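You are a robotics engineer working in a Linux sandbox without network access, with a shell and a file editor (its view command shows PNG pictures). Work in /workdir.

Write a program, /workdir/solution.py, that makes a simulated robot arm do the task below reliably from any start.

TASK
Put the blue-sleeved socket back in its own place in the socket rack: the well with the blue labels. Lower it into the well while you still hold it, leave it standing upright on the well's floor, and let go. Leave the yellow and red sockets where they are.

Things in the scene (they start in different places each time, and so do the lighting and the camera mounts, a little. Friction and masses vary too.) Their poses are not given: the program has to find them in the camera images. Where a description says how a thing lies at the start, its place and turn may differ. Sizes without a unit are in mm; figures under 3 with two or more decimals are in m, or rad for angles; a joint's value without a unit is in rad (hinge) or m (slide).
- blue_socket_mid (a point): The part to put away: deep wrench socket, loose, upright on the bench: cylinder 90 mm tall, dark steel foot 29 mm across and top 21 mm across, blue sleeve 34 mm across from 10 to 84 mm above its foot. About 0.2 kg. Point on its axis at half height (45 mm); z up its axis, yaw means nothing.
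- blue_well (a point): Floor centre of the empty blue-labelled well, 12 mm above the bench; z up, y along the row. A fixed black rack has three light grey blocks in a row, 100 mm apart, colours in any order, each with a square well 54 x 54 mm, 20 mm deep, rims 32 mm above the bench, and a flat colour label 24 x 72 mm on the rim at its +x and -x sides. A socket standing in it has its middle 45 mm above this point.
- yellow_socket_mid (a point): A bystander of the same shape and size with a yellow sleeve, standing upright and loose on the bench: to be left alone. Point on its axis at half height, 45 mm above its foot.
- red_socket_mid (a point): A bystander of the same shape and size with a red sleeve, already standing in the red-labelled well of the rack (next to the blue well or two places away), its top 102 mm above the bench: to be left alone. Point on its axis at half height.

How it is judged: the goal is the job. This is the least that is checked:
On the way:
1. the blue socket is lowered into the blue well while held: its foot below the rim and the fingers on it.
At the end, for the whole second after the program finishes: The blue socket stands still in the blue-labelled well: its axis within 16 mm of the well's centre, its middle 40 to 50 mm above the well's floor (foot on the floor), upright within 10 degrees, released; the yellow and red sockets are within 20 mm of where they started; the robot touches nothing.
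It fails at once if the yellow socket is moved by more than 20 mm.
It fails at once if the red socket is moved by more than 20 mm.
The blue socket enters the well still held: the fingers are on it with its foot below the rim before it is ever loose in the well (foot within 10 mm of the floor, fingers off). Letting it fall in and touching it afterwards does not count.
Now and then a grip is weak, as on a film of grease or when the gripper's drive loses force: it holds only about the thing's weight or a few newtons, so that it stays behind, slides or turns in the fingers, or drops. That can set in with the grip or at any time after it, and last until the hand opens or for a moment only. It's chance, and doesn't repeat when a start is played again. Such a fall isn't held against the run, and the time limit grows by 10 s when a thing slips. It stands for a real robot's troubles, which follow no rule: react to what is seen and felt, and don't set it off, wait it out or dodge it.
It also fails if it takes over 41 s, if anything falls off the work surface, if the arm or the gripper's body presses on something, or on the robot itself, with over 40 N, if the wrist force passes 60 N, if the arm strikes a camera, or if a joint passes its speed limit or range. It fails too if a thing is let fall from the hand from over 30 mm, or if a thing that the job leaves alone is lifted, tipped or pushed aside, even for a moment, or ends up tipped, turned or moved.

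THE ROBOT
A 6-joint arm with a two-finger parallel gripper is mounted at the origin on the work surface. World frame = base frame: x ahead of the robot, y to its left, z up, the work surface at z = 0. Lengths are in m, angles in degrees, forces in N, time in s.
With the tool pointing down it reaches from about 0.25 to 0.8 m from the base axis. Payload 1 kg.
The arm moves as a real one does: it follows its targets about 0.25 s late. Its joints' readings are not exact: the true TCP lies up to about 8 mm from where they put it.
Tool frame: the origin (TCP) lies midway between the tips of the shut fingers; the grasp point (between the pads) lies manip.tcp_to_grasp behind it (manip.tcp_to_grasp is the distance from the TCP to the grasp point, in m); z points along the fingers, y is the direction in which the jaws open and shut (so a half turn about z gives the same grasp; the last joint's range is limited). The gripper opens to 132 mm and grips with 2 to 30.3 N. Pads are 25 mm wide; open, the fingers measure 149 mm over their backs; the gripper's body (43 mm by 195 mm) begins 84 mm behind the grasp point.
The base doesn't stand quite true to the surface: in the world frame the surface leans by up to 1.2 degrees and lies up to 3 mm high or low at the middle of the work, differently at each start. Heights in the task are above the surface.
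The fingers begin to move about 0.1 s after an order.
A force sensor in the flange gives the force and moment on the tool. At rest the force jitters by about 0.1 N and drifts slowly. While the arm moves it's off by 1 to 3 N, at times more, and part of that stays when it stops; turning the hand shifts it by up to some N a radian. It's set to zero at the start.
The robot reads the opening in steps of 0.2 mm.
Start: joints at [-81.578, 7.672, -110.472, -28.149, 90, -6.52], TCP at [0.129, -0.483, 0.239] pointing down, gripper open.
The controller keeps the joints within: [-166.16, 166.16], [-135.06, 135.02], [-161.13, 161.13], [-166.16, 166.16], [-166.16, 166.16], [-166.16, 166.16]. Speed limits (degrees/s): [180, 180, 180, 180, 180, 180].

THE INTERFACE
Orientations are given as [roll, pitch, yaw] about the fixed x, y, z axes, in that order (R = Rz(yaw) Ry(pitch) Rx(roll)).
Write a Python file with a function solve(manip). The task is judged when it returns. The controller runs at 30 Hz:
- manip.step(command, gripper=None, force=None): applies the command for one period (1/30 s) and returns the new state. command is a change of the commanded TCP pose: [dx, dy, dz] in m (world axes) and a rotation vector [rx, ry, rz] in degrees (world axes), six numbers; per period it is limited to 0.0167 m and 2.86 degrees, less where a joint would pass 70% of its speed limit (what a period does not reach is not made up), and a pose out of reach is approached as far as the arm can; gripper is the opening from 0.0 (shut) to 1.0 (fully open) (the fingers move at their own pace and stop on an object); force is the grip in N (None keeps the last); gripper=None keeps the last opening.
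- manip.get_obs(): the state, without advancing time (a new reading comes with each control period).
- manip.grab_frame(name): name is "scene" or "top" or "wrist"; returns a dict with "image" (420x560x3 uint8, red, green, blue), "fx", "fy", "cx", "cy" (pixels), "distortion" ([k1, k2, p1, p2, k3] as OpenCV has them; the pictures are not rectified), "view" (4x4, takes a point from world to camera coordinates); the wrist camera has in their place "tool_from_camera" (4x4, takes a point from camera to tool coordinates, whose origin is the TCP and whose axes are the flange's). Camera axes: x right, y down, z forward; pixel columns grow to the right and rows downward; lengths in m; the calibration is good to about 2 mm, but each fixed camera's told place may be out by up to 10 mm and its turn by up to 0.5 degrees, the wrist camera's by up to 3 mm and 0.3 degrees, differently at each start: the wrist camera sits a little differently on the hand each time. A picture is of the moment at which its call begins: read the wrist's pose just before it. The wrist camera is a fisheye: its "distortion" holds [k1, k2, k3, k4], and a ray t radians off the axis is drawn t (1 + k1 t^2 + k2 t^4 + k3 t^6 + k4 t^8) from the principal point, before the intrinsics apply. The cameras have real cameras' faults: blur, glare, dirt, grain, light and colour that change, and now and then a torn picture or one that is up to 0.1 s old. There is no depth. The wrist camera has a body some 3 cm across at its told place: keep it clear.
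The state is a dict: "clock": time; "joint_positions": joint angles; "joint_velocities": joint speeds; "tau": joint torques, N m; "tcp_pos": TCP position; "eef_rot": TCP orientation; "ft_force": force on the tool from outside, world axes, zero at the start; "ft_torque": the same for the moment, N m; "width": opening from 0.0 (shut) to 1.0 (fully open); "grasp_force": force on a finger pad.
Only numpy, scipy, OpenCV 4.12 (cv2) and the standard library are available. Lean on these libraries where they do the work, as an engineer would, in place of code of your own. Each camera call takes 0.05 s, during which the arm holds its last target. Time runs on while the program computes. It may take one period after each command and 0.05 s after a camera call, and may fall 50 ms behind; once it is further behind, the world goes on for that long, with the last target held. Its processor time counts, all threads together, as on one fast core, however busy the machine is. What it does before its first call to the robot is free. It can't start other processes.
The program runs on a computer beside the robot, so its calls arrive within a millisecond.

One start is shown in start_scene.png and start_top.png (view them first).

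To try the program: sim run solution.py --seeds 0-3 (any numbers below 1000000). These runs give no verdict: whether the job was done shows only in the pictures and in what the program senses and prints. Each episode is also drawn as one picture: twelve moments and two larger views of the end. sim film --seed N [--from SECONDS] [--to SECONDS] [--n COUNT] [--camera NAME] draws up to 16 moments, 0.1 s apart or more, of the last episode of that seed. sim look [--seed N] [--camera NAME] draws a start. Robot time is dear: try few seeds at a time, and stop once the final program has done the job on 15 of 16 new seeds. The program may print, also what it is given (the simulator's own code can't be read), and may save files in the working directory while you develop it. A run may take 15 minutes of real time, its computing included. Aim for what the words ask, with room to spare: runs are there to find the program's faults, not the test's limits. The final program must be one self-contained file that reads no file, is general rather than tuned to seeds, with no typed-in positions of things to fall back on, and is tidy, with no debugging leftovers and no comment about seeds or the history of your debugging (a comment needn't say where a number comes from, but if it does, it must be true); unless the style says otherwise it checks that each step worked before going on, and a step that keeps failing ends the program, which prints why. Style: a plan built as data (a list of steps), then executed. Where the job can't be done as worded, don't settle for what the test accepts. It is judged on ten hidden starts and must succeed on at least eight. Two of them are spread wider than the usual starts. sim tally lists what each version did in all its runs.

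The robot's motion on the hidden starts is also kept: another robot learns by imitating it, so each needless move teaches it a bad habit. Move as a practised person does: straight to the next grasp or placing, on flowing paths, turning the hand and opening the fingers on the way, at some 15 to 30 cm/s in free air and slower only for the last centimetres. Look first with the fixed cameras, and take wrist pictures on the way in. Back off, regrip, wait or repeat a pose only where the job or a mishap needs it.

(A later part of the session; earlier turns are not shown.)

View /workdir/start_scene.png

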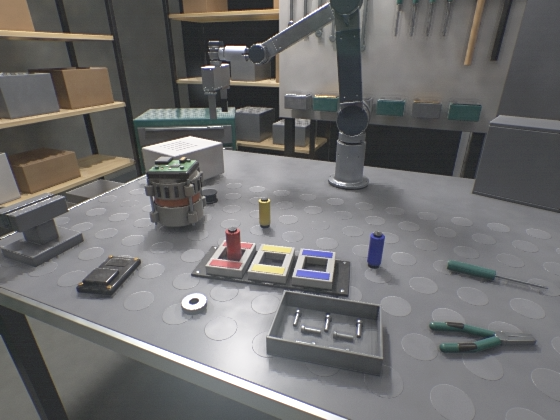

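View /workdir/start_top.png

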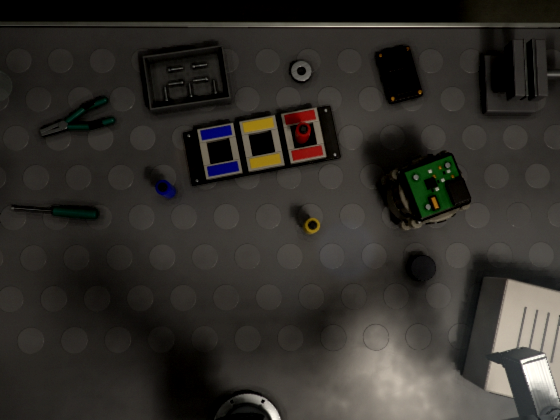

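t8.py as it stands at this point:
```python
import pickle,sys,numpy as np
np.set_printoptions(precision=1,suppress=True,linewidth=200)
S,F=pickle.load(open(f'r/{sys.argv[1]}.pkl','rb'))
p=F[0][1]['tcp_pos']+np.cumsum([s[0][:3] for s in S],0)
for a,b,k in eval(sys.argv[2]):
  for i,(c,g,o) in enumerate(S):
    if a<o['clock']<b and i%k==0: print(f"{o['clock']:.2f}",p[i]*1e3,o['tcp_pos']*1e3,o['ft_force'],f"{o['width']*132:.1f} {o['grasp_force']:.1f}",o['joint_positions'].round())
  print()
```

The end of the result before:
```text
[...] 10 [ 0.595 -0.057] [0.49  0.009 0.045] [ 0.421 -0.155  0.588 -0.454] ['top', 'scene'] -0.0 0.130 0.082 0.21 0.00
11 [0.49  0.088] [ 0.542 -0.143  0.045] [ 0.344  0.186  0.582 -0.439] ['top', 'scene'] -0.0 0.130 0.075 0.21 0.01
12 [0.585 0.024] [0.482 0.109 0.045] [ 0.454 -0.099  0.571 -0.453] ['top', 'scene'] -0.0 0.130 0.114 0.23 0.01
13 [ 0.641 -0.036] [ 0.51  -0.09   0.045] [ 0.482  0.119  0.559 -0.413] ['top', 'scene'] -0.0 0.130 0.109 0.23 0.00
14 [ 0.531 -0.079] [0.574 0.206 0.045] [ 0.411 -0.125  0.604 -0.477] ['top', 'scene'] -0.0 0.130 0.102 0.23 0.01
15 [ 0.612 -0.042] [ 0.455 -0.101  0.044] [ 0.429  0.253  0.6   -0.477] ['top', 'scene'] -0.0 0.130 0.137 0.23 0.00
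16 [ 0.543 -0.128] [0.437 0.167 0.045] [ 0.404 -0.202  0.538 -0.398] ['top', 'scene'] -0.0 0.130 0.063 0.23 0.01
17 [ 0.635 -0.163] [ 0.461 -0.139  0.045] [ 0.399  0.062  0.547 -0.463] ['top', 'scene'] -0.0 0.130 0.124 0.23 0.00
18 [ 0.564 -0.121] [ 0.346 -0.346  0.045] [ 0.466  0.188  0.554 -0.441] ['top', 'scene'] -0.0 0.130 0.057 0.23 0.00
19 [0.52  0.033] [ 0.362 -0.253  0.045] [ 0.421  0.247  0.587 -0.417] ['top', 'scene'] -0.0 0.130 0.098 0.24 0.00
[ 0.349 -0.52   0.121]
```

```bash
cd /workdir; (cat solution.py rec.py inj_drop.py; echo DELAY=0.55) > dev.py; sim run dev.py --seeds 4-5 | grep -v drawn; (cat solution.py rec.py inj_drop.py; echo DELAY=1.25) > dev.py; sim run dev.py --seeds 8-11
```

```text
seed 4: ran (12.87 s, 0.22 s of it while the program computed)
  peaks (forces smoothed over 0.04 s; joint_speed as a share of its limit): {'wrist_N': 11.89, 'joint_speed': 0.21}
  printed:
    4.4 s, carry: the socket left the fingers
    5.2 locate [ 486.5 -250.5   40.5] [ 0.   0.  57.3] 0.89
    5.4 locate [ 486.5 -250.5   40.5] [ 0.   0.  57.3] 0.91
    10.2 seated foot [  2.6   0.5 -25.6] slid [0. 0. 0.] gripped [ 0.1 -1.6  0.4] F [-2.3  7.2 11.4] clear 89
      final [(array([4.9, 0.1]), 0.8), (array([ 4.9, -0. ]), 0.81)]
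    11.6 s: the blue socket stands in its well.
    rec 065332_5373 max|j6| 7
seed 5: ran (18.17 s, 0.23 s of it while the program computed)
  peaks (forces smoothed over 0.04 s; joint_speed as a share of its limit): {'wrist_N': 10.81, 'joint_speed': 0.58}
  printed:
    5.6 s, carry: the socket left the fingers
    6.6 locate [466.  136.9  14. ] [-56.9  -6.9   1.6] 0.86
    6.7 locate [466.5 136.8  13.7] [-56.8  -7.    1.2] 0.86
    9.5 s, reach: the fingers did not get down beside the socket
    10.9 locate [518.4 141.2  42.8] [ 0.   0.  57.3] 0.81
    11.1 locate [518.6 141.4  42.9] [ 0.   0.  57.3] 0.81
    15.5 seated foot [  3.3   2.7 -23.1] slid [0. 0. 0.] gripped [-1.1 -0.3  1.9] F [-2.8  3.6  9.3] clear 107
      final [(array([4.6, 4.6]), 0.57), (array([5.1, 5. ]), 0.76)]
    16.9 s: the blue socket stands in its well.
    rec 065336_5837 max|j6| 14
2 run
seed 8: stopped at 28.81 s: the program stopped with an error, or used up its computing time (28.81 s, 0.21 s of it while the program computed)
  peaks (forces smoothed over 0.04 s; joint_speed as a share of its limit): {'wrist_N': 24.03, 'joint_speed': 0.58}
  printed:
    Traceback (most recent call last):
      File "/workdir/dev.py", line 921, in solve
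        pickle.dump((r.steps,r.frames[:110]),open(f'/workdir/r/{k}.pkl','wb')); open(f'/workdir/r/{k}.log','w').write('\n'.join(LOG))
        ~~~~~~~~~~~^^^^^^^^^^^^^^^^^^^^^^^^^^^^^^^^^^^^^^^^^^^^^^^^^^^^^^^^^^^
    OSError: [Errno 27] File too large
    5.0 s, carry: the socket left the fingers
    6.4 locate [376.6 -85.6  12.1] [-47.8  31.6  -0. ] 0.98
    6.5 locate [374.3 -89.7  11.8] [-49.2  29.3  -2.2] 0.89
    8.2 s, reach: the wrist camera does not see the socket
    9.5 locate [ 371.1 -102.    11.5] [-47.3  32.4   0.2] 0.95
    9.7 locate [ 370.4 -101.5   12.3] [-47.3  32.4   0.2] 0.91
    13.1 s, reach: the fingers did not get down beside the socket
    14.6 locate [368.7 -97.8  11.2] [-47.7  31.8  -0.3] 1.0
    14.8 locate [368.5 -97.2  11.3] [-47.2  32.4  -0.3] 0.98
    18.9 s, carry: the socket left the fingers
    20.3 locate [374.2 -93.9  11.6] [-47.6  32.   -0.4] 0.95
    20.5 locate [372.  -97.3  12.1] [-49.5  28.7  -2.5] 0.89
    27.2 s, carry: the socket met something above the well's floor
    28.8 s, carry: the socket met something above the well's floor
    Giving up: carry failed 4 times.
    rec 065432_9219 max|j6| 45
seed 9: ran (11.73 s, 0.2 s of it while the program computed)
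  peaks (forces smoothed over 0.04 s; joint_speed as a share of its limit): {'wrist_N': 49.27, 'joint_speed': 0.26}
  printed:
    6.3 s, carry: the socket met something above the well's floor
    7.7 s, carry: the socket met something above the well's floor
    9.0 s, carry: the socket met something above the well's floor
    10.4 s, carry: the socket met something above the well's floor
    Giving up: carry failed 4 times.
    rec 065406_4672 max|j6| 8
seed 10: ran (10.52 s, 0.19 s of it while the program computed)
  peaks (forces smoothed over 0.04 s; joint_speed as a share of its limit): {'wrist_N': 13.13, 'joint_speed': 0.29}
  printed:
    4.1 s, carry: the grip weakened
    7.9 seated foot [  4.3  -0.8 -15.2] slid [ 1.7  0.2 -8.6] gripped [ 2.  -3.3 -0.6] F [-2.4  5.6 12.4] clear 25
      final [(array([12. , -4.3]), 0.73), (array([ 8.6, -3.6]), 0.79)]
    9.2 s: the blue socket stands in its well.
    rec 065400_8412 max|j6| 25
seed 11: stopped at 18.24 s: the force at the wrist passed 60 N (18.24 s, 0.21 s of it while the program computed)
  peaks (forces smoothed over 0.04 s; joint_speed as a share of its limit): {'wrist_N': 60.97, 'joint_speed': 0.35}
  printed:
    5.5 s, carry: the socket left the fingers
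    6.9 locate [483. 104.  33.] [20.9 46.4 26.3] 1.0
    7.1 locate [483.4 104.1  33.2] [20.9 46.5 26.2] 1.0
    9.5 s, reach: the fingers did not get down beside the socket
    10.8 locate [485.3  99.3  32.8] [-22.9  45.3  26.5] 0.84
    11.0 locate [485.2  98.8  32.6] [-23.2  44.9  26.9] 0.82
    14.9 s, grip: the fingers stopped 31 mm apart, not on the sleeve
    16.5 locate [499.8  79.5  10.8] [-20.9  42.3  32.5] 0.9
    16.7 locate [502.6  74.8   2.5] [-21.3  43.2  31. ] 0.93
    16.8 locate [501.4  77.5   6.9] [-20.7  42.9  31.8] 0.9
    rec 065414_4571 max|j6| 105
seed 8 drawn, picture: /workdir/pics/film_37_8.png
seed 9 drawn, picture: /workdir/pics/film_37_9.png
seed 10 drawn, picture: /workdir/pics/film_37_10.png
seed 11 drawn, picture: /workdir/pics/film_37_11.png
4 run
```

View /workdir/pics/film_37_8.png

View /workdir/pics/film_37_9.png

View /workdir/pics/film_37_11.png

```bash
cd /workdir; ls -la r | tail; for k in 065406_4672 065400_8412; do grep held r/$k.log | cut -c1-200; echo; done; grep -v rack r/065336_5837.log | sed -n 14,40p | cut -c1-200; python3 t8.py 065406_4672 "[(4.9,7.8,3)]"; python3 t8.py 065400_8412 "[(3.7,5.6,2)]"
```

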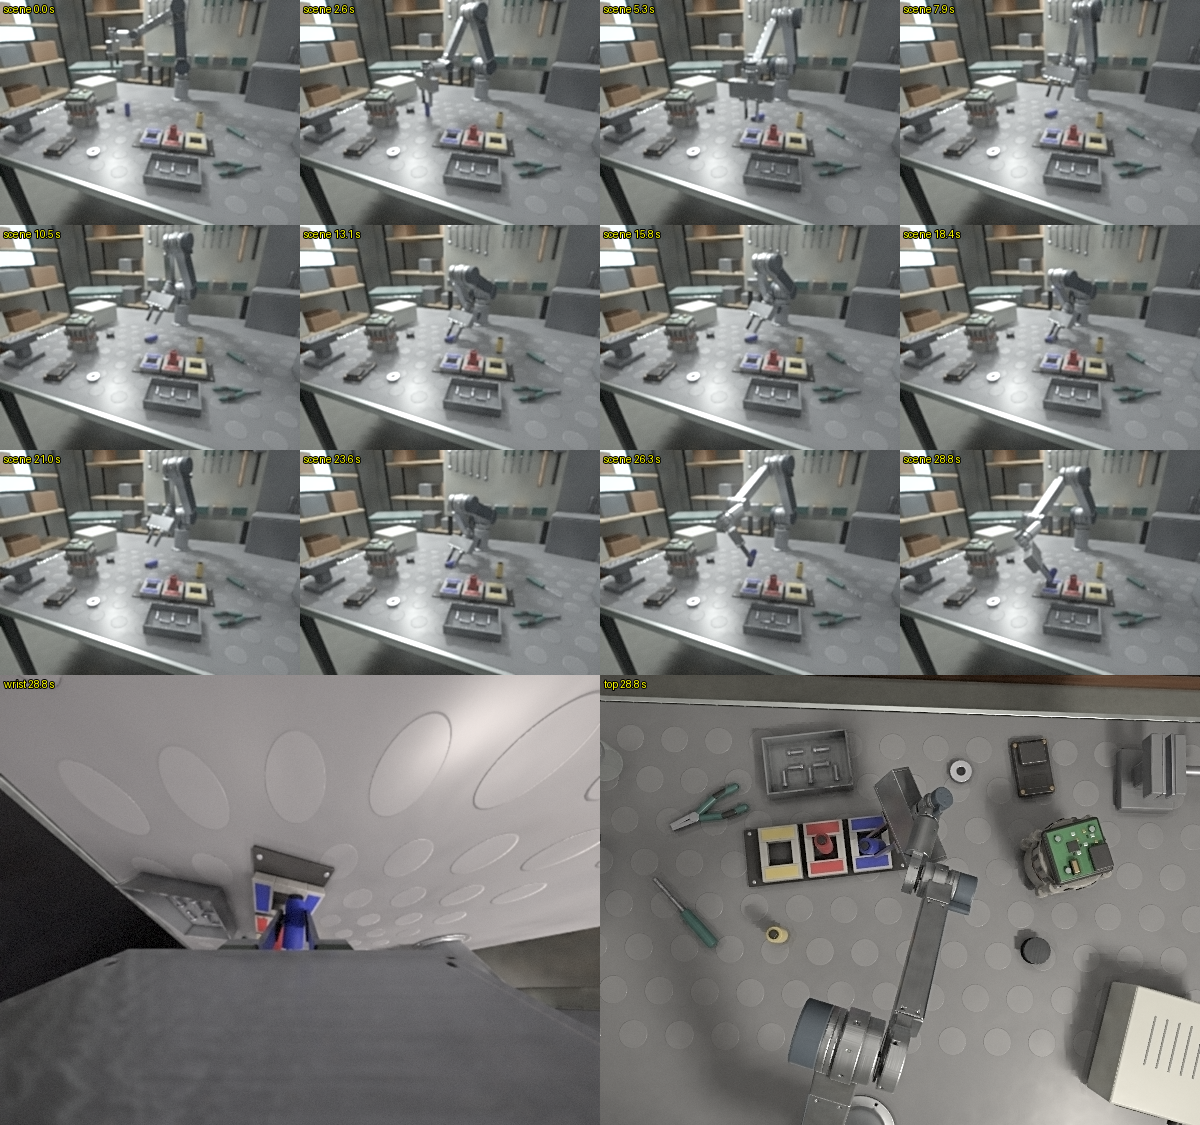

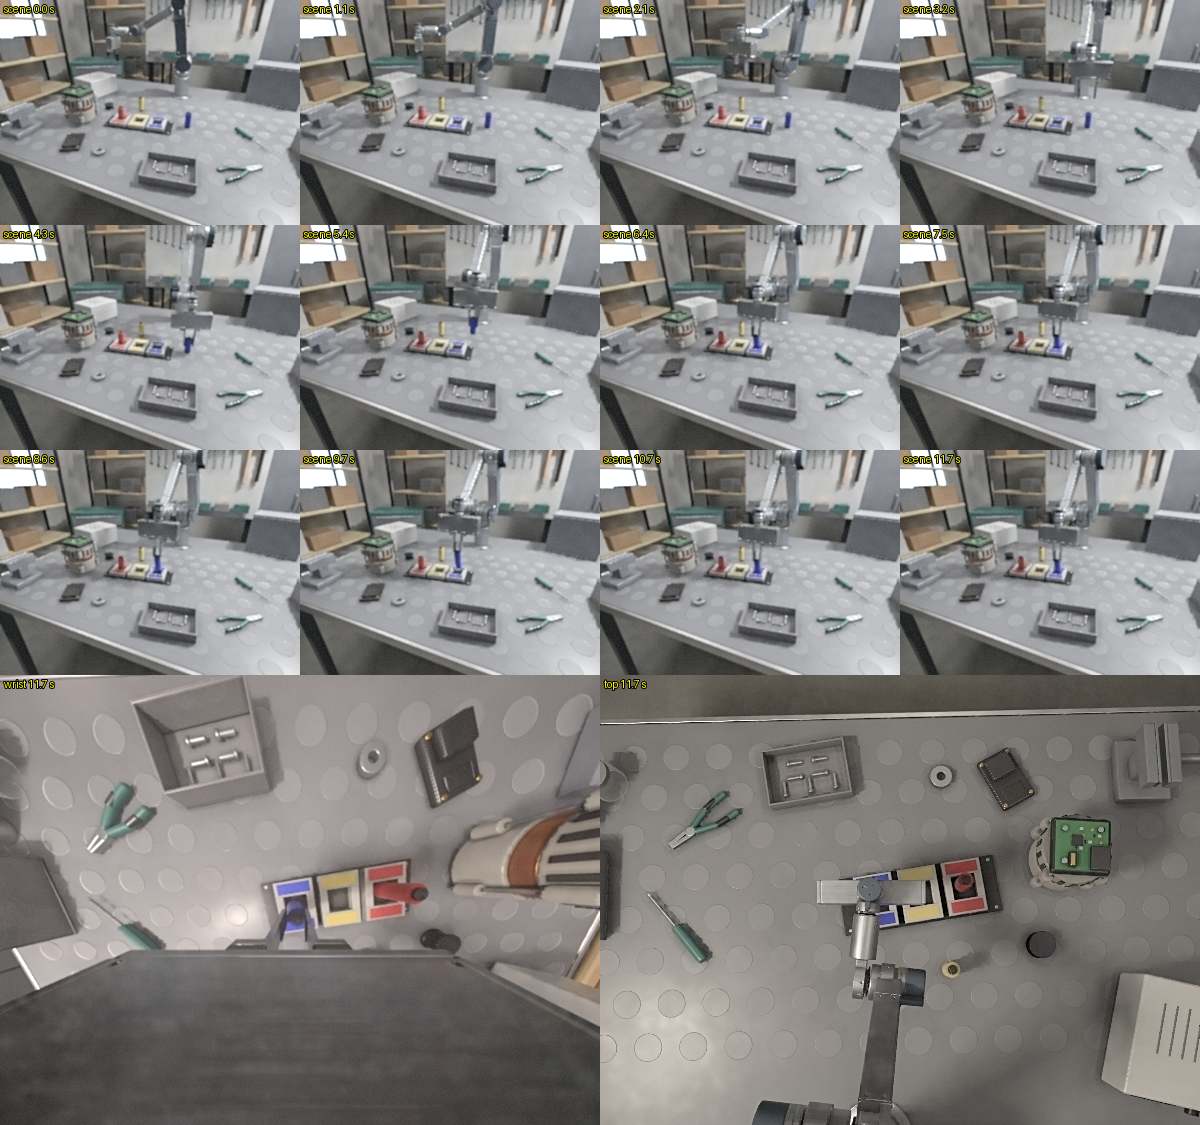

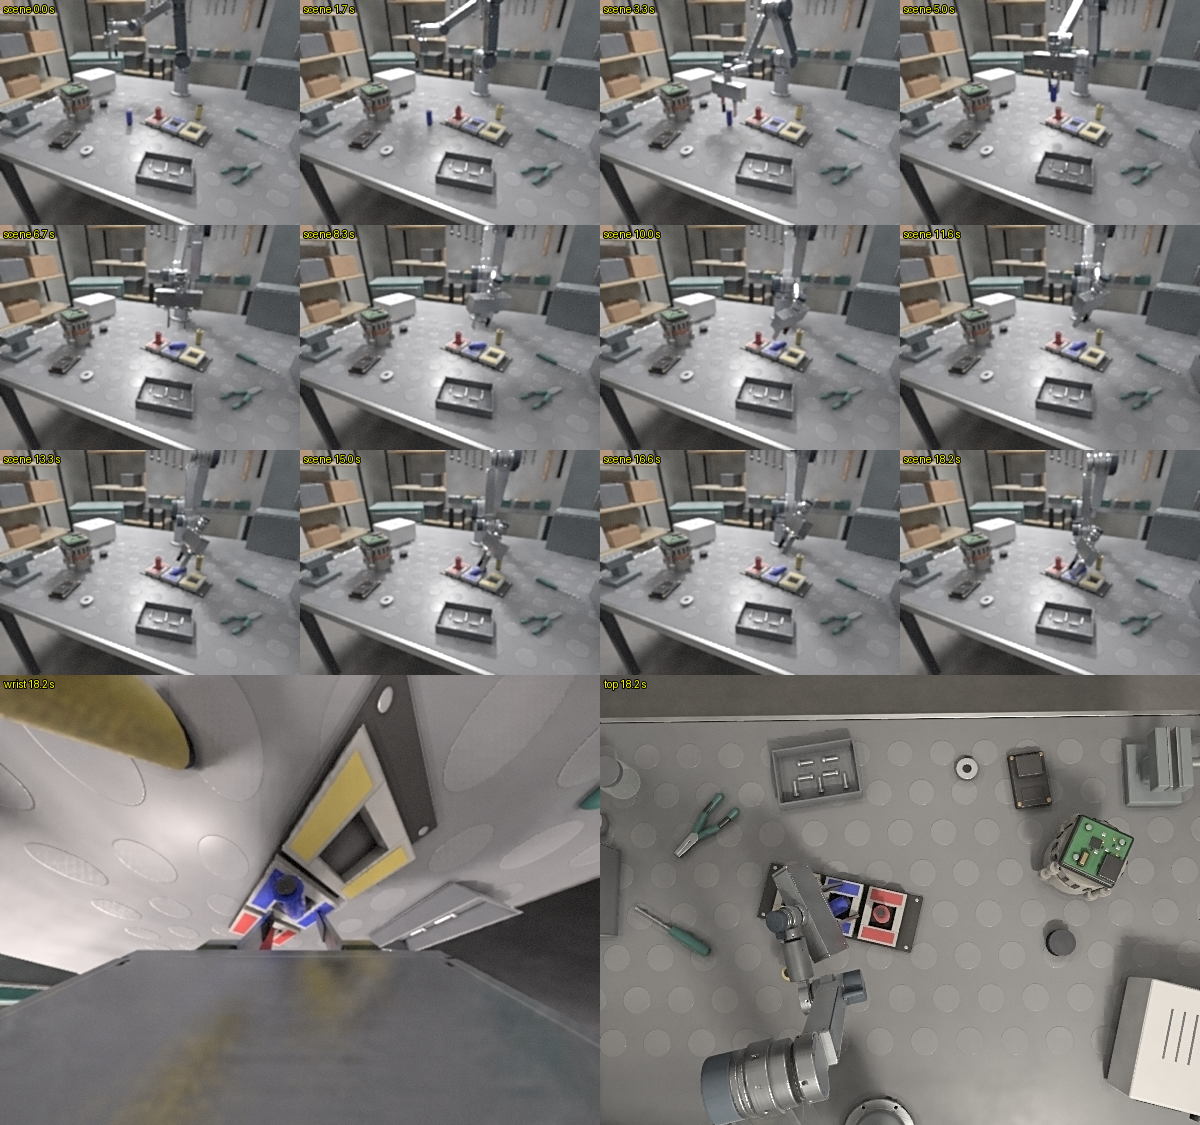

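```text
-rw-r--r-- 1 agent agent 31961694 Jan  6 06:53 065332_5373.pkl
-rw-r--r-- 1 agent agent     9802 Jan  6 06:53 065336_5837.log
-rw-r--r-- 1 agent agent 40527653 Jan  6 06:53 065336_5837.pkl
-rw-r--r-- 1 agent agent     5292 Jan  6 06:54 065400_8412.log
-rw-r--r-- 1 agent agent 21335428 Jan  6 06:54 065400_8412.pkl
-rw-r--r-- 1 agent agent    10278 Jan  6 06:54 065406_4672.log
-rw-r--r-- 1 agent agent 34057274 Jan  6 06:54 065406_4672.pkl
-rw-r--r-- 1 agent agent    11842 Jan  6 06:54 065414_4571.log
-rw-r--r-- 1 agent agent 47608930 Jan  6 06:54 065414_4571.pkl
-rw-r--r-- 1 agent agent 67108864 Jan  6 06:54 065432_9219.pkl
4.55   held [-1.4 -0.7  1.2] ax[  0.2   0.  -57.3] raw [447.2 139.   34.6] sup [0.96] w 33.7 g 22.0 tcp [448.7 138.6  34.8]
4.77   held [-1.4 -0.7  1.2] ax[  0.2   0.  -57.3] raw [443.6 137.8  48.7] sup [0.94] w 33.7 g 22.0 tcp [444.9 137.5  48.6]
4.98   held [-1.4 -0.7  1.2] ax[  0.2   0.  -57.3] raw [443.9 135.9  92. ] sup [0.94] w 33.7 g 22.0 tcp [445.4 135.5  91.7]
5.20   held [-1.4 -0.7  1.2] ax[  0.2   0.  -57.3] raw [457.9 108.  131.7] sup [0.94] w 33.7 g 22.0 tcp [459.3 107.7 131.4]
5.42   held [-1.4 -0.7  1.2] ax[  0.2   0.  -57.3] raw [477.1  60.3 142.7] sup [0.98] w 33.7 g 22.0 tcp [478.7  59.7 143. ]
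5.63   held [-1.4 -0.7  1.2] ax[  0.2   0.  -57.3] raw [494.9  17.2 137.2] sup [0.89] w 33.7 g 22.0 tcp [496.1  16.4 136.9]
5.85   held [-1.4 -0.7  1.2] ax[  0.2   0.  -57.3] raw [503.   -4.7 107.9] sup [0.26, 0.43, 0.52, 0.28, 0.1] w 42.8 g 0.0 tcp [505.2  -5.3 112. ]
6.07   held [-1.4 -0.7  1.2] ax[  0.2   0.  -57.3] raw [508.5 -10.2  80.9] sup [0.64, 0.54, 0.49, 0.7, 0.42] w 35.3 g 13.5 tcp [510.  -10.8  88.5]
6.22   held [-1.4 -0.7  1.2] ax[  0.2   0.  -57.3] raw [523.5 -13.6  98.8] sup [0.46, 0.46, 0.52, 0.43, 0.53] w 28.1 g 31.4 tcp [521.4 -14.5  88.1]
6.27   held [-1.4 -0.7  1.2] ax[  0.2   0.  -57.3] raw [525.3 -13.8 100.9] sup [0.48, 0.43, 0.5, 0.45, 0.57] w 28.1 g 29.6 tcp [522.4 -14.8  88. ]
6.32   held [-1.4 -0.7  1.2] ax[  0.2   0.  -57.3] raw [523.6 -13.8  98.4] sup [0.5, 0.43, 0.52, 0.43, 0.5] w 28.1 g 28.1 tcp [521.4 -14.7  88.1]
6.53   held [-1.4 -0.7  1.2] ax[  0.2   0.  -57.3] raw [510.1 -12.1  84.3] sup [0.5, 0.56, 0.53, 0.41, 0.55] w 26.5 g 32.1 tcp [511.5 -12.9  89.1]
6.75   held [-1.4 -0.7  1.2] ax[  0.2   0.  -57.3] raw [498.9 -10.5  83.7] sup [0.38, 0.52, 0.5, 0.3, 0.48] w 26.5 g 27.7 tcp [504.4 -11.3 102.6]
6.97   held [-1.1 -0.7 15.7] ax[  1.7  -0.  -57.3] raw [500.1 -11.   96. ] sup [0.29, 0.55, 0.55, 0.4, 0.6] w 26.5 g 27.5 tcp [507.9 -11.7 122.3]
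7.18   held [-1.1 -0.7 15.7] ax[  1.7  -0.  -57.3] raw [507.9 -10.8  84.3] sup [0.55, 0.49, 0.5, 0.29, 0.44] w 26.5 g 27.5 tcp [509.3 -11.8 103.7]
7.40   held [-1.1 -0.7 15.7] ax[  1.7  -0.  -57.3] raw [510.6 -10.4  82.5] sup [0.55, 0.56, 0.52, 0.6, 0.46] w 26.5 g 27.4 tcp [508.4 -11.3  89.7]
7.55   held [-1.1 -0.7 15.7] ax[  1.7  -0.  -57.3] raw [518.7 -11.5  93.1] sup [0.35, 0.46, 0.36, 0.38, 0.56] w 26.5 g 40.8 tcp [514.8 -12.2  88.7]
7.60   held [-1.1 -0.7 15.7] ax[  1.7  -0.  -57.3] raw [518.7 -11.6  85.8] sup [0.4, 0.5, 0.34, 0.36, 0.38] w 26.5 g 42.6 tcp [516.1 -12.4  88.7]
7.65   held [-1.1 -0.7 15.7] ax[  1.7  -0.  -57.3] raw [518.2 -11.6  84. ] sup [0.37, 0.39, 0.39, 0.4, 0.47] w 26.5 g 41.9 tcp [516.1 -12.4  88.7]
7.87   held [-1.1 -0.7 15.7] ax[  1.7  -0.  -57.3] raw [514.2 -10.7  87.7] sup [0.41, 0.41, 0.52, 0.29, 0.52] w 26.5 g 31.0 tcp [510.8 -11.5  89.2]
8.08   held [-1.1 -0.7 15.7] ax[  1.7  -0.  -57.3] raw [502.5  -9.2  83. ] sup [0.56, 0.56, 0.5, 0.32, 0.36] w 26.5 g 27.7 tcp [503.9 -10.1 102.8]
8.30   held [-1.1 -0.7 15.7] ax[  1.7  -0.  -57.3] raw [503.5  -9.7 105.7] sup [0.56, 0.5, 0.48, 0.38, 0.44] w 26.5 g 27.3 tcp [508.  -10.4 137.3]
8.52   held [-1.1 -0.7 15.7] ax[  1.7  -0.  -57.3] raw [505.8  -9.8  95.2] sup [0.54, 0.5, 0.52, 0.41, 0.5] w 26.5 g 27.6 tcp [509.4 -10.5 123.9]
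8.73   held [-1.1 -0.7 15.7] ax[  1.7  -0.  -57.3] raw [507.6  -9.4  81.5] sup [0.47, 0.48, 0.43, 0.33, 0.44] w 26.5 g 27.5 tcp [508.1 -10.3  98.4]
8.92   held [-1.1 -0.7 15.7] ax[  1.7  -0.  -57.3] raw [516.4 -10.   91.3] sup [0.39, 0.41, 0.52, 0.38, 0.52] w 26.5 g 38.2 tcp [512.4 -10.9  88.8]
8.97   held [-1.1 -0.7 15.7] ax[  1.7  -0.  -57.3] raw [518.2 -10.3  92.9] sup [0.37, 0.39, 0.3, 0.36, 0.56] w 26.5 g 40.7 tcp [514.  -11.1  88.7]
9.02   held [-1.1 -0.7 15.7] ax[  1.7  -0.  -57.3] raw [518.3 -10.3  92.6] sup [0.33, 0.48, 0.32, 0.33, 0.58] w 26.5 g 39.9 tcp [514.2 -11.1  88.7]
9.23   held [-1.1 -0.7 15.7] ax[  1.7  -0.  -57.3] raw [513.2  -9.6  87. ] sup [0.5, 0.48, 0.56, 0.37, 0.6] w 26.5 g 30.5 tcp [509.8 -10.5  89.1]
9.45   held [-1.1 -0.7 15.7] ax[  1.7  -0.  -57.3] raw [502.6  -8.8  83.9] sup [0.58, 0.54, 0.52, 0.29, 0.38] w 26.5 g 27.7 tcp [503.8  -9.7 102.6]
9.67   held [-1.1 -0.7 15.7] ax[  1.7  -0.  -57.3] raw [503.8  -9.6 105.7] sup [0.59, 0.52, 0.46, 0.41, 0.45] w 26.5 g 27.3 tcp [508.2 -10.3 137.3]
9.88   held [-1.1 -0.7 15.7] ax[  1.7  -0.  -57.3] raw [505.7  -9.7  94.9] sup [0.54, 0.48, 0.48, 0.29, 0.42] w 26.5 g 27.6 tcp [509.4 -10.5 123.6]
10.10   held [-1.1 -0.7 15.7] ax[  1.7  -0.  -57.3] raw [507.8  -9.4  81.9] sup [0.47, 0.48, 0.46, 0.3, 0.38] w 26.5 g 27.5 tcp [508.1 -10.3  98.2]
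10.28   held [-1.1 -0.7 15.7] ax[  1.7  -0.  -57.3] raw [516.5 -10.   90.7] sup [0.41, 0.48, 0.47, 0.36, 0.59] w 26.5 g 38.4 tcp [512.5 -10.8  88.8]
10.33   held [-1.1 -0.7 15.7] ax[  1.7  -0.  -57.3] raw [518.  -10.2  91.7] sup [0.35, 0.39, 0.34, 0.33, 0.5] w 26.5 g 40.9 tcp [514.1 -11.   88.7]
10.38   held [-1.1 -0.7 15.7] ax[  1.7  -0.  -57.3] raw [518.3 -10.2  92.1] sup [0.35, 0.41, 0.32, 0.36, 0.54] w 26.5 g 40.1 tcp [514.3 -11.   88.7]

4.14   held [ 0.5 -3.4 -1.8] ax[  0.3   0.  -57.3] raw [480.8  16.4  39.1] sup [0.85] w 33.9 g 9.3 tcp [479.9  13.   35.1]
4.36   held [ 0.5 -3.4 -1.8] ax[  0.3   0.  -57.3] raw [480.   15.6  48.6] sup [0.8] w 33.7 g 22.0 tcp [478.9  12.2  46.5]
4.58   held [ 0.5 -3.4 -1.8] ax[  0.3   0.  -57.3] raw [480.9  12.9  48.2] sup [0.83] w 33.7 g 22.0 tcp [479.8   9.5  46.3]
5.86   held [ 2.  -3.3 -0.6] ax[  0.1   0.  -57.3] raw [482.5  14.2  39.2] sup [0.85] w 33.7 g 22.0 tcp [480.2  10.9  36.4]
6.08   held [ 2.  -3.3 -0.6] ax[  0.1   0.  -57.3] raw [481.5  14.8  55.1] sup [0.85] w 33.7 g 22.0 tcp [479.4  11.5  52.3]
6.29   held [ 2.  -3.3 -0.6] ax[  0.1   0.  -57.3] raw [486.2  14.4 100.2] sup [0.85] w 33.7 g 22.0 tcp [483.9  11.   96.7]
6.51   held [ 2.  -3.3 -0.6] ax[  0.1   0.  -57.3] raw [518.1  -1.6 137.1] sup [0.83] w 33.7 g 22.0 tcp [515.   -4.5 132.1]
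6.72   held [ 2.  -3.3 -0.6] ax[  0.1   0.  -57.3] raw [560.1 -27.5 147.9] sup [0.72, 0.7, 0.64, 0.6, 0.74] w 33.7 g 22.0 tcp [555.2 -28.9 139.1]
6.94   held [ 3.  -3.3 -5. ] ax[  3.9   0.  -57.2] raw [583.2 -43.5 126.7] sup [0.58, 0.65, 0.64, 0.68, 0.75] w 33.7 g 22.0 tcp [578.5 -44.2 117.5]
7.16   held [ 3.7 -3.1 -9.2] ax[  7.1  -0.  -56.9] raw [592.8 -49.4 103.5] sup [0.61, 0.67, 0.7, 0.64, 0.72] w 33.7 g 22.0 tcp [587.3 -49.2  91.1]
7.38   held [ 3.7 -3.1 -9.2] ax[  7.1  -0.  -56.9] raw [595.3 -53.9  87.7] sup [0.75, 0.71, 0.64, 0.62, 0.52] w 33.7 g 22.0 tcp [589.  -52.9  68.4]

5.26   held [-1.3 -0.9  2.5] ax[  0.2   0.  -57.3] raw [522.  149.9 119.5] sup [0.25, 0.27, 0.52, 0.38, 0.21] w 43.2 g 0.0 tcp [525.8 150.3 133.9]
5.47   held [-1.3 -0.9  2.5] ax[  0.2   0.  -57.3] raw [564.  188.8 149. ] sup [0.16, 0.15, 0.17, 0.24, 0.21] w 17.3 g 0.0 tcp [563.8 187.7 147.2]
6.56 locate [466.  136.9  14. ] ax[-56.9  -6.9   1.6] raw [501.3 141.   40.1] sup [0.14, 0.86, 0.52, 0.44, 0.75] w 70.0 g 0.0 tcp [610.3 240.7 147. ]
6.74 locate [466.5 136.8  13.7] ax[-56.8  -7.    1.2] raw [500.8 140.7  40.5] sup [0.14, 0.86, 0.55, 0.47, 0.73] w 70.0 g 0.0 tcp [610.4 240.8 148.2]
6.86   sock [466.4 136.8  13.1] ax[-56.8  -7.    1.2] raw [466.4 136.8  13.1] sup [0.0] w 70.0 g 0.0 tcp [610.4 240.8 148.5]
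7.08   sock [466.  136.5  12.5] ax[-56.8  -7.    1.2] raw [466.  136.5  12.5] sup [0.0] w 70.0 g 0.0 tcp [609.9 240.6 150.7]
7.29   sock [465.9 135.5  12.2] ax[-56.8  -7.    1.2] raw [465.9 135.5  12.2] sup [0.0] w 70.0 g 0.0 tcp [593.6 231.8 153.1]
7.51   sock [495.6 129.1  11.1] ax[-52.8 -22.2   1.1] raw [495.6 129.1  11.1] sup [0.88] w 70.0 g 0.0 tcp [565.1 209.1 152.8]
7.72   sock [495.5 129.   11.5] ax[-53.1 -21.6   1.1] raw [495.4 128.9  11.8] sup [0.79] w 70.0 g 0.0 tcp [537.8 184.9 147.1]
7.94   sock [495.5 129.   11.5] ax[-53.1 -21.6   1.1] raw [502.  129.2  12.3] sup [0.69] w 70.0 g 0.0 tcp [530.3 163.7 125.3]
8.16   sock [495.6 129.1  11.8] ax[-52.8 -22.2   1.1] raw [509.1 130.2  12.5] sup [0.73] w 70.0 g 0.0 tcp [528.2 157.4  92. ]
8.38   sock [495.6 129.1  11.8] ax[-52.8 -22.2   1.1] raw [510.2 133.4  14. ] sup [0.52] w 70.0 g 0.0 tcp [524.8 156.2  62.2]
10.93 locate [518.4 141.2  42.8] ax[ 0.   0.  57.3] raw [503.1 141.1  39.5] sup [0.36, 0.73, 0.81, 0.2, 0.73] w 70.0 g 0.0 tcp [525.1 153.1 152.7]
11.11 locate [518.6 141.4  42.9] ax[ 0.   0.  57.3] raw [495.7 158.5  13.4] sup [0.22, 0.7, 0.61, 0.18, 0.32] w 70.0 g 0.0 tcp [525.  153.1 153.4]
11.22   sock [518.5 141.3  45. ] ax[ 0.   0.  57.3] raw [518.5 141.3  45. ] sup [0.81] w 70.0 g 0.0 tcp [525.  153.1 153.7]
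11.44   sock [518.6 141.4  44.9] ax[ 0.   0.  57.3] raw [518.6 141.5  44.8] sup [0.81] w 70.0 g 0.0 tcp [523.3 151.5 152.8]
11.66   sock [518.5 141.5  44.8] ax[ 0.   0.  57.3] raw [517.9 141.8  44.2] sup [0.81] w 70.0 g 0.0 tcp [517.8 143.  144.9]
11.88   sock [517.9 141.7  44.2] ax[ 0.   0.  57.3] raw [517.  141.7  40.8] sup [1.0] w 70.0 g 0.0 tcp [518.8 139.  130.9]
12.09   sock [517.  141.7  40.8] ax[ 0.   0.  57.3] raw [514.8 140.9  36.6] sup [0.93] w 70.0 g 0.0 tcp [520.5 139.2 117.9]
12.31   sock [514.8 140.9  36.6] ax[ 0.   0.  57.3] raw [514.5 140.7  34.9] sup [0.93] w 70.0 g 0.0 tcp [517.6 139.8  85.5]
13.18   held [-1.1 -0.3  1.9] ax[  1.2   0.  -57.3] raw [515.1 141.1  36.3] sup [0.82] w 33.7 g 21.9 tcp [516.2 141.2  38.3]
13.39   held [-1.1 -0.3  1.9] ax[  1.2   0.  -57.3] raw [511.  140.5  49.2] sup [0.84] w 33.7 g 21.9 tcp [512.  140.5  51.4]
13.61   held [-1.1 -0.3  1.9] ax[  1.2   0.  -57.3] raw [512.2 142.4  92.5] sup [0.82] w 33.7 g 21.9 tcp [513.3 142.4  94.2]
13.82   held [-1.1 -0.3  1.9] ax[  1.2   0.  -57.3] raw [537.8 166.3 130.7] sup [0.79] w 33.7 g 21.9 tcp [538.7 166.4 133.3]
14.04   held [-1.1 -0.3  1.9] ax[  1.2   0.  -57.3] raw [573.4 203.8 142.2] sup [0.86] w 33.7 g 21.9 tcp [574.7 203.8 145.3]
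14.26   held [-1.1 -0.3  1.9] ax[  1.2   0.  -57.3] raw [604.9 237.  137.9] sup [0.68, 0.7, 0.3, 0.73, 0.74] w 33.7 g 21.9 tcp [605.8 236.9 137.2]
14.47   held [-1.1 -0.3  1.9] ax[  1.2   0.  -57.3] raw [616.9 251.8 105.9] sup [0.82] w 33.7 g 21.9 tcp [617.9 251.6 109. ]
4.98 [462.7 102.1 144.7] [445.4 135.5  91.7] [-2.3  3.7 -3.4] 33.7 22.0 [  10.   21. -127.  -57.   90.   -7.]
5.13 [478.4  63.8 147. ] [454.6 118.9 123.3] [-2.6  3.8 -1.4] 33.7 22.0 [   8.   17. -125.  -51.   90.   -7.]
5.28 [487.8  40.9 146.1] [466.8  88.8 137.2] [-1.5  2.9 -2.8] 33.7 22.0 [   4.   15. -123.  -48.   90.   -7.]
5.38 [500.2  10.6 140.1] [475.5  67.  141.7] [-1.8  3.4 -2.9] 33.7 22.0 [   1.   15. -122.  -47.   90.   -7.]
5.53 [507.6  -7.5 120.6] [489.7  33.8 142.6] [-1.5  2.5 -1.4] 33.7 22.0 [  -3.   17. -120.  -47.   90.   -7.]
5.63 [508.9 -10.8 105.5] [496.1  16.4 136.9] [-1.3  2.7 -1.6] 33.7 22.0 [  -5.   18. -119.  -48.   90.   -7.]
5.78 [509.  -10.9  85.9] [502.9  -1.2 119.5] [-1.   2.1 -0.1] 41.1 0.0 [  -7.   21. -119.  -50.   90.   -7.]
5.93 [508.9 -10.9  76.1] [508.   -8.4 102. ] [-1.6  2.9  0.2] 43.4 0.0 [  -7.   24. -119.  -54.   90.   -7.]
6.03 [508.8 -10.9  65.3] [509.3 -10.1  91.3] [-0.7  3.1  0.1] 40.9 0.0 [  -8.   26. -119.  -56.   90.   -7.]
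6.18 [508.7 -10.6  79. ] [519.6 -14.   88.2] [-3.1 -0.2 47.3] 28.1 30.2 [  -8.   28. -119.  -59.   90.   -7.]
6.43 [508.7 -10.6  95.9] [515.7 -13.8  88.6] [-1.9  0.5 15.1] 27.9 21.5 [  -8.   27. -119.  -58.   90.   -7.]
6.53 [508.7 -10.6 108.7] [511.5 -12.9  89.1] [-0.7  2.1  1.3] 26.5 32.1 [  -8.   26. -119.  -56.   90.   -6.]
6.68 [508.6 -10.5 139. ] [506.3 -11.6  96.1] [-0.8  3.1 -3.5] 26.5 27.1 [  -8.   25. -119.  -54.   90.   -6.]
6.83 [508.5  -9.9 123.3] [505.5 -11.5 115. ] [-1.2  3.2 -2.1] 26.5 27.4 [  -8.   22. -118.  -50.   90.   -6.]
6.93 [508.4  -9.9  99.8] [507.8 -11.7 122.7] [-0.4  2.7 -0.4] 26.5 27.4 [  -8.   21. -118.  -50.   90.   -6.]
7.08 [507.8  -9.8  93. ] [511.  -12.2 114.7] [-0.1  2.4 -2.8] 26.5 27.0 [  -8.   23. -118.  -52.   90.   -6.]
7.18 [507.7  -9.8  86.2] [509.3 -11.8 103.7] [-0.8  2.4 -2.6] 26.5 27.5 [  -8.   24. -119.  -54.   90.   -6.]
7.33 [507.7  -9.8  77.8] [508.2 -11.3  93.3] [-1.3  2.4 -2.5] 26.5 27.5 [  -8.   26. -120.  -56.   90.   -6.]
7.48 [507.7  -9.8  75. ] [512.4 -11.8  88.9] [-3.8  2.5 20.9] 26.5 36.8 [  -8.   27. -120.  -59.   90.   -6.]
7.73 [507.7  -9.8  89.6] [514.6 -12.1  88.8] [-3.1  2.7 20.4] 26.5 38.1 [  -8.   27. -120.  -60.   90.   -6.]

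3.76 [479.4  13.3  32.9] [480.1  15.   38. ] [ 1.7 -2.3  1. ] 67.2 0.0 [  -5.   32. -125.  -68.   90.   -6.]
3.83 [479.4  13.3  32.9] [480.   14.3  36.6] [ 1.2 -1.9  0.5] 55.0 0.0 [  -5.   32. -125.  -68.   90.   -6.]
3.89 [479.4  13.3  32.9] [480.   13.4  35.8] [ 1.  -4.9  1.5] 39.9 0.5 [  -5.   32. -125.  -68.   90.   -6.]
4.01 [479.4  13.3  33.6] [480.5  13.1  35.6] [ 0.1 -0.8  6.4] 33.7 22.0 [  -5.   32. -125.  -68.   90.   -6.]
4.08 [479.4  13.3  43.9] [480.6  13.   35.6] [ 0.2 -0.9  6.4] 33.7 22.0 [  -5.   32. -125.  -68.   90.   -6.]
4.14 [479.4  13.3  53.3] [479.9  13.   35.1] [ 2.  -1.5  0.2] 33.9 9.3 [  -5.   32. -125.  -68.   90.   -6.]
4.26 [479.    9.7  48.8] [477.5  12.9  39.2] [ 0.5 -1.9 -2.9] 33.7 22.0 [  -5.   31. -125.  -67.   90.   -6.]
4.33 [478.9   9.6  44.3] [478.3  12.6  44.5] [ 0.5 -1.8 -2. ] 33.7 22.0 [  -5.   31. -125.  -66.   90.   -6.]
4.44 [478.9   9.5  40.8] [479.2  10.9  47.6] [ 0.3 -2.6 -3.9] 33.7 22.0 [  -5.   30. -125.  -66.   90.   -6.]
4.51 [478.9   9.5  36.6] [479.3  10.   47.4] [ 0.7 -2.8 -2.6] 33.7 22.0 [  -6.   30. -125.  -66.   90.   -7.]
4.58 [478.9   9.5  35. ] [479.8   9.5  46.3] [ 0.3 -2.8 -2.1] 33.7 22.0 [  -6.   30. -125.  -66.   90.   -7.]
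4.69 [478.9   9.5  32.6] [479.2   9.1  41.1] [ 0.5 -2.7 -2.9] 33.7 22.0 [  -6.   31. -125.  -67.   90.   -7.]
4.76 [478.9   9.5  32.6] [478.9   9.1  38.6] [ 0.5 -2.  -2.9] 33.7 22.0 [  -6.   32. -126.  -67.   90.   -7.]
4.83 [478.9   9.5  32.6] [478.8   9.   36.7] [ 0.8 -2.2 -2.3] 33.7 22.0 [  -6.   32. -126.  -68.   90.   -7.]
4.89 [478.9   9.5  32.6] [479.9   8.9  36.4] [-0.7 -2.   7.3] 33.7 22.0 [  -6.   32. -125.  -68.   90.   -7.]
4.96 [478.9   9.5  36.4] [480.3   8.9  36.4] [-1.  -2.   9.9] 33.7 22.0 [  -6.   32. -125.  -68.   90.   -7.]
5.03 [478.9   9.5  36.4] [480.4   8.9  36.4] [-1.4 -1.9 10. ] 33.7 22.0 [  -6.   32. -125.  -68.   90.   -7.]
5.09 [478.9   9.5  36.4] [479.8   8.9  35.9] [ 1.2 -2.2  0.4] 41.9 0.0 [  -6.   32. -126.  -68.   90.   -7.]
5.16 [478.9   9.5  36.4] [479.1   9.   35.4] [ 0.2 -2.2  0.1] 56.0 0.0 [  -6.   32. -126.  -68.   90.   -7.]
5.28 [479.6  11.7  37.2] [478.4   9.1  35. ] [ 0.6 -2.2 -0.3] 68.8 0.0 [  -6.   32. -126.  -68.   90.   -7.]
5.34 [481.1  12.1  34.7] [478.4   9.1  35.3] [ 1.  -2.2 -0.1] 69.8 0.0 [  -6.   32. -126.  -68.   90.   -7.]
5.41 [481.1  12.1  34.7] [478.4   9.1  35.5] [ 0.8 -1.8 -0. ] 70.0 0.0 [  -6.   32. -126.  -68.   90.   -7.]
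5.47 [481.1  12.1  34.7] [478.3   9.1  35.5] [ 0.8 -2.2 -0.2] 67.2 0.0 [  -6.   32. -126.  -68.   90.   -7.]
5.54 [481.1  12.1  34.7] [478.5   9.   35.6] [ 0.7 -2.2 -0.2] 55.0 0.0 [  -6.   32. -125.  -68.   90.   -7.]
```

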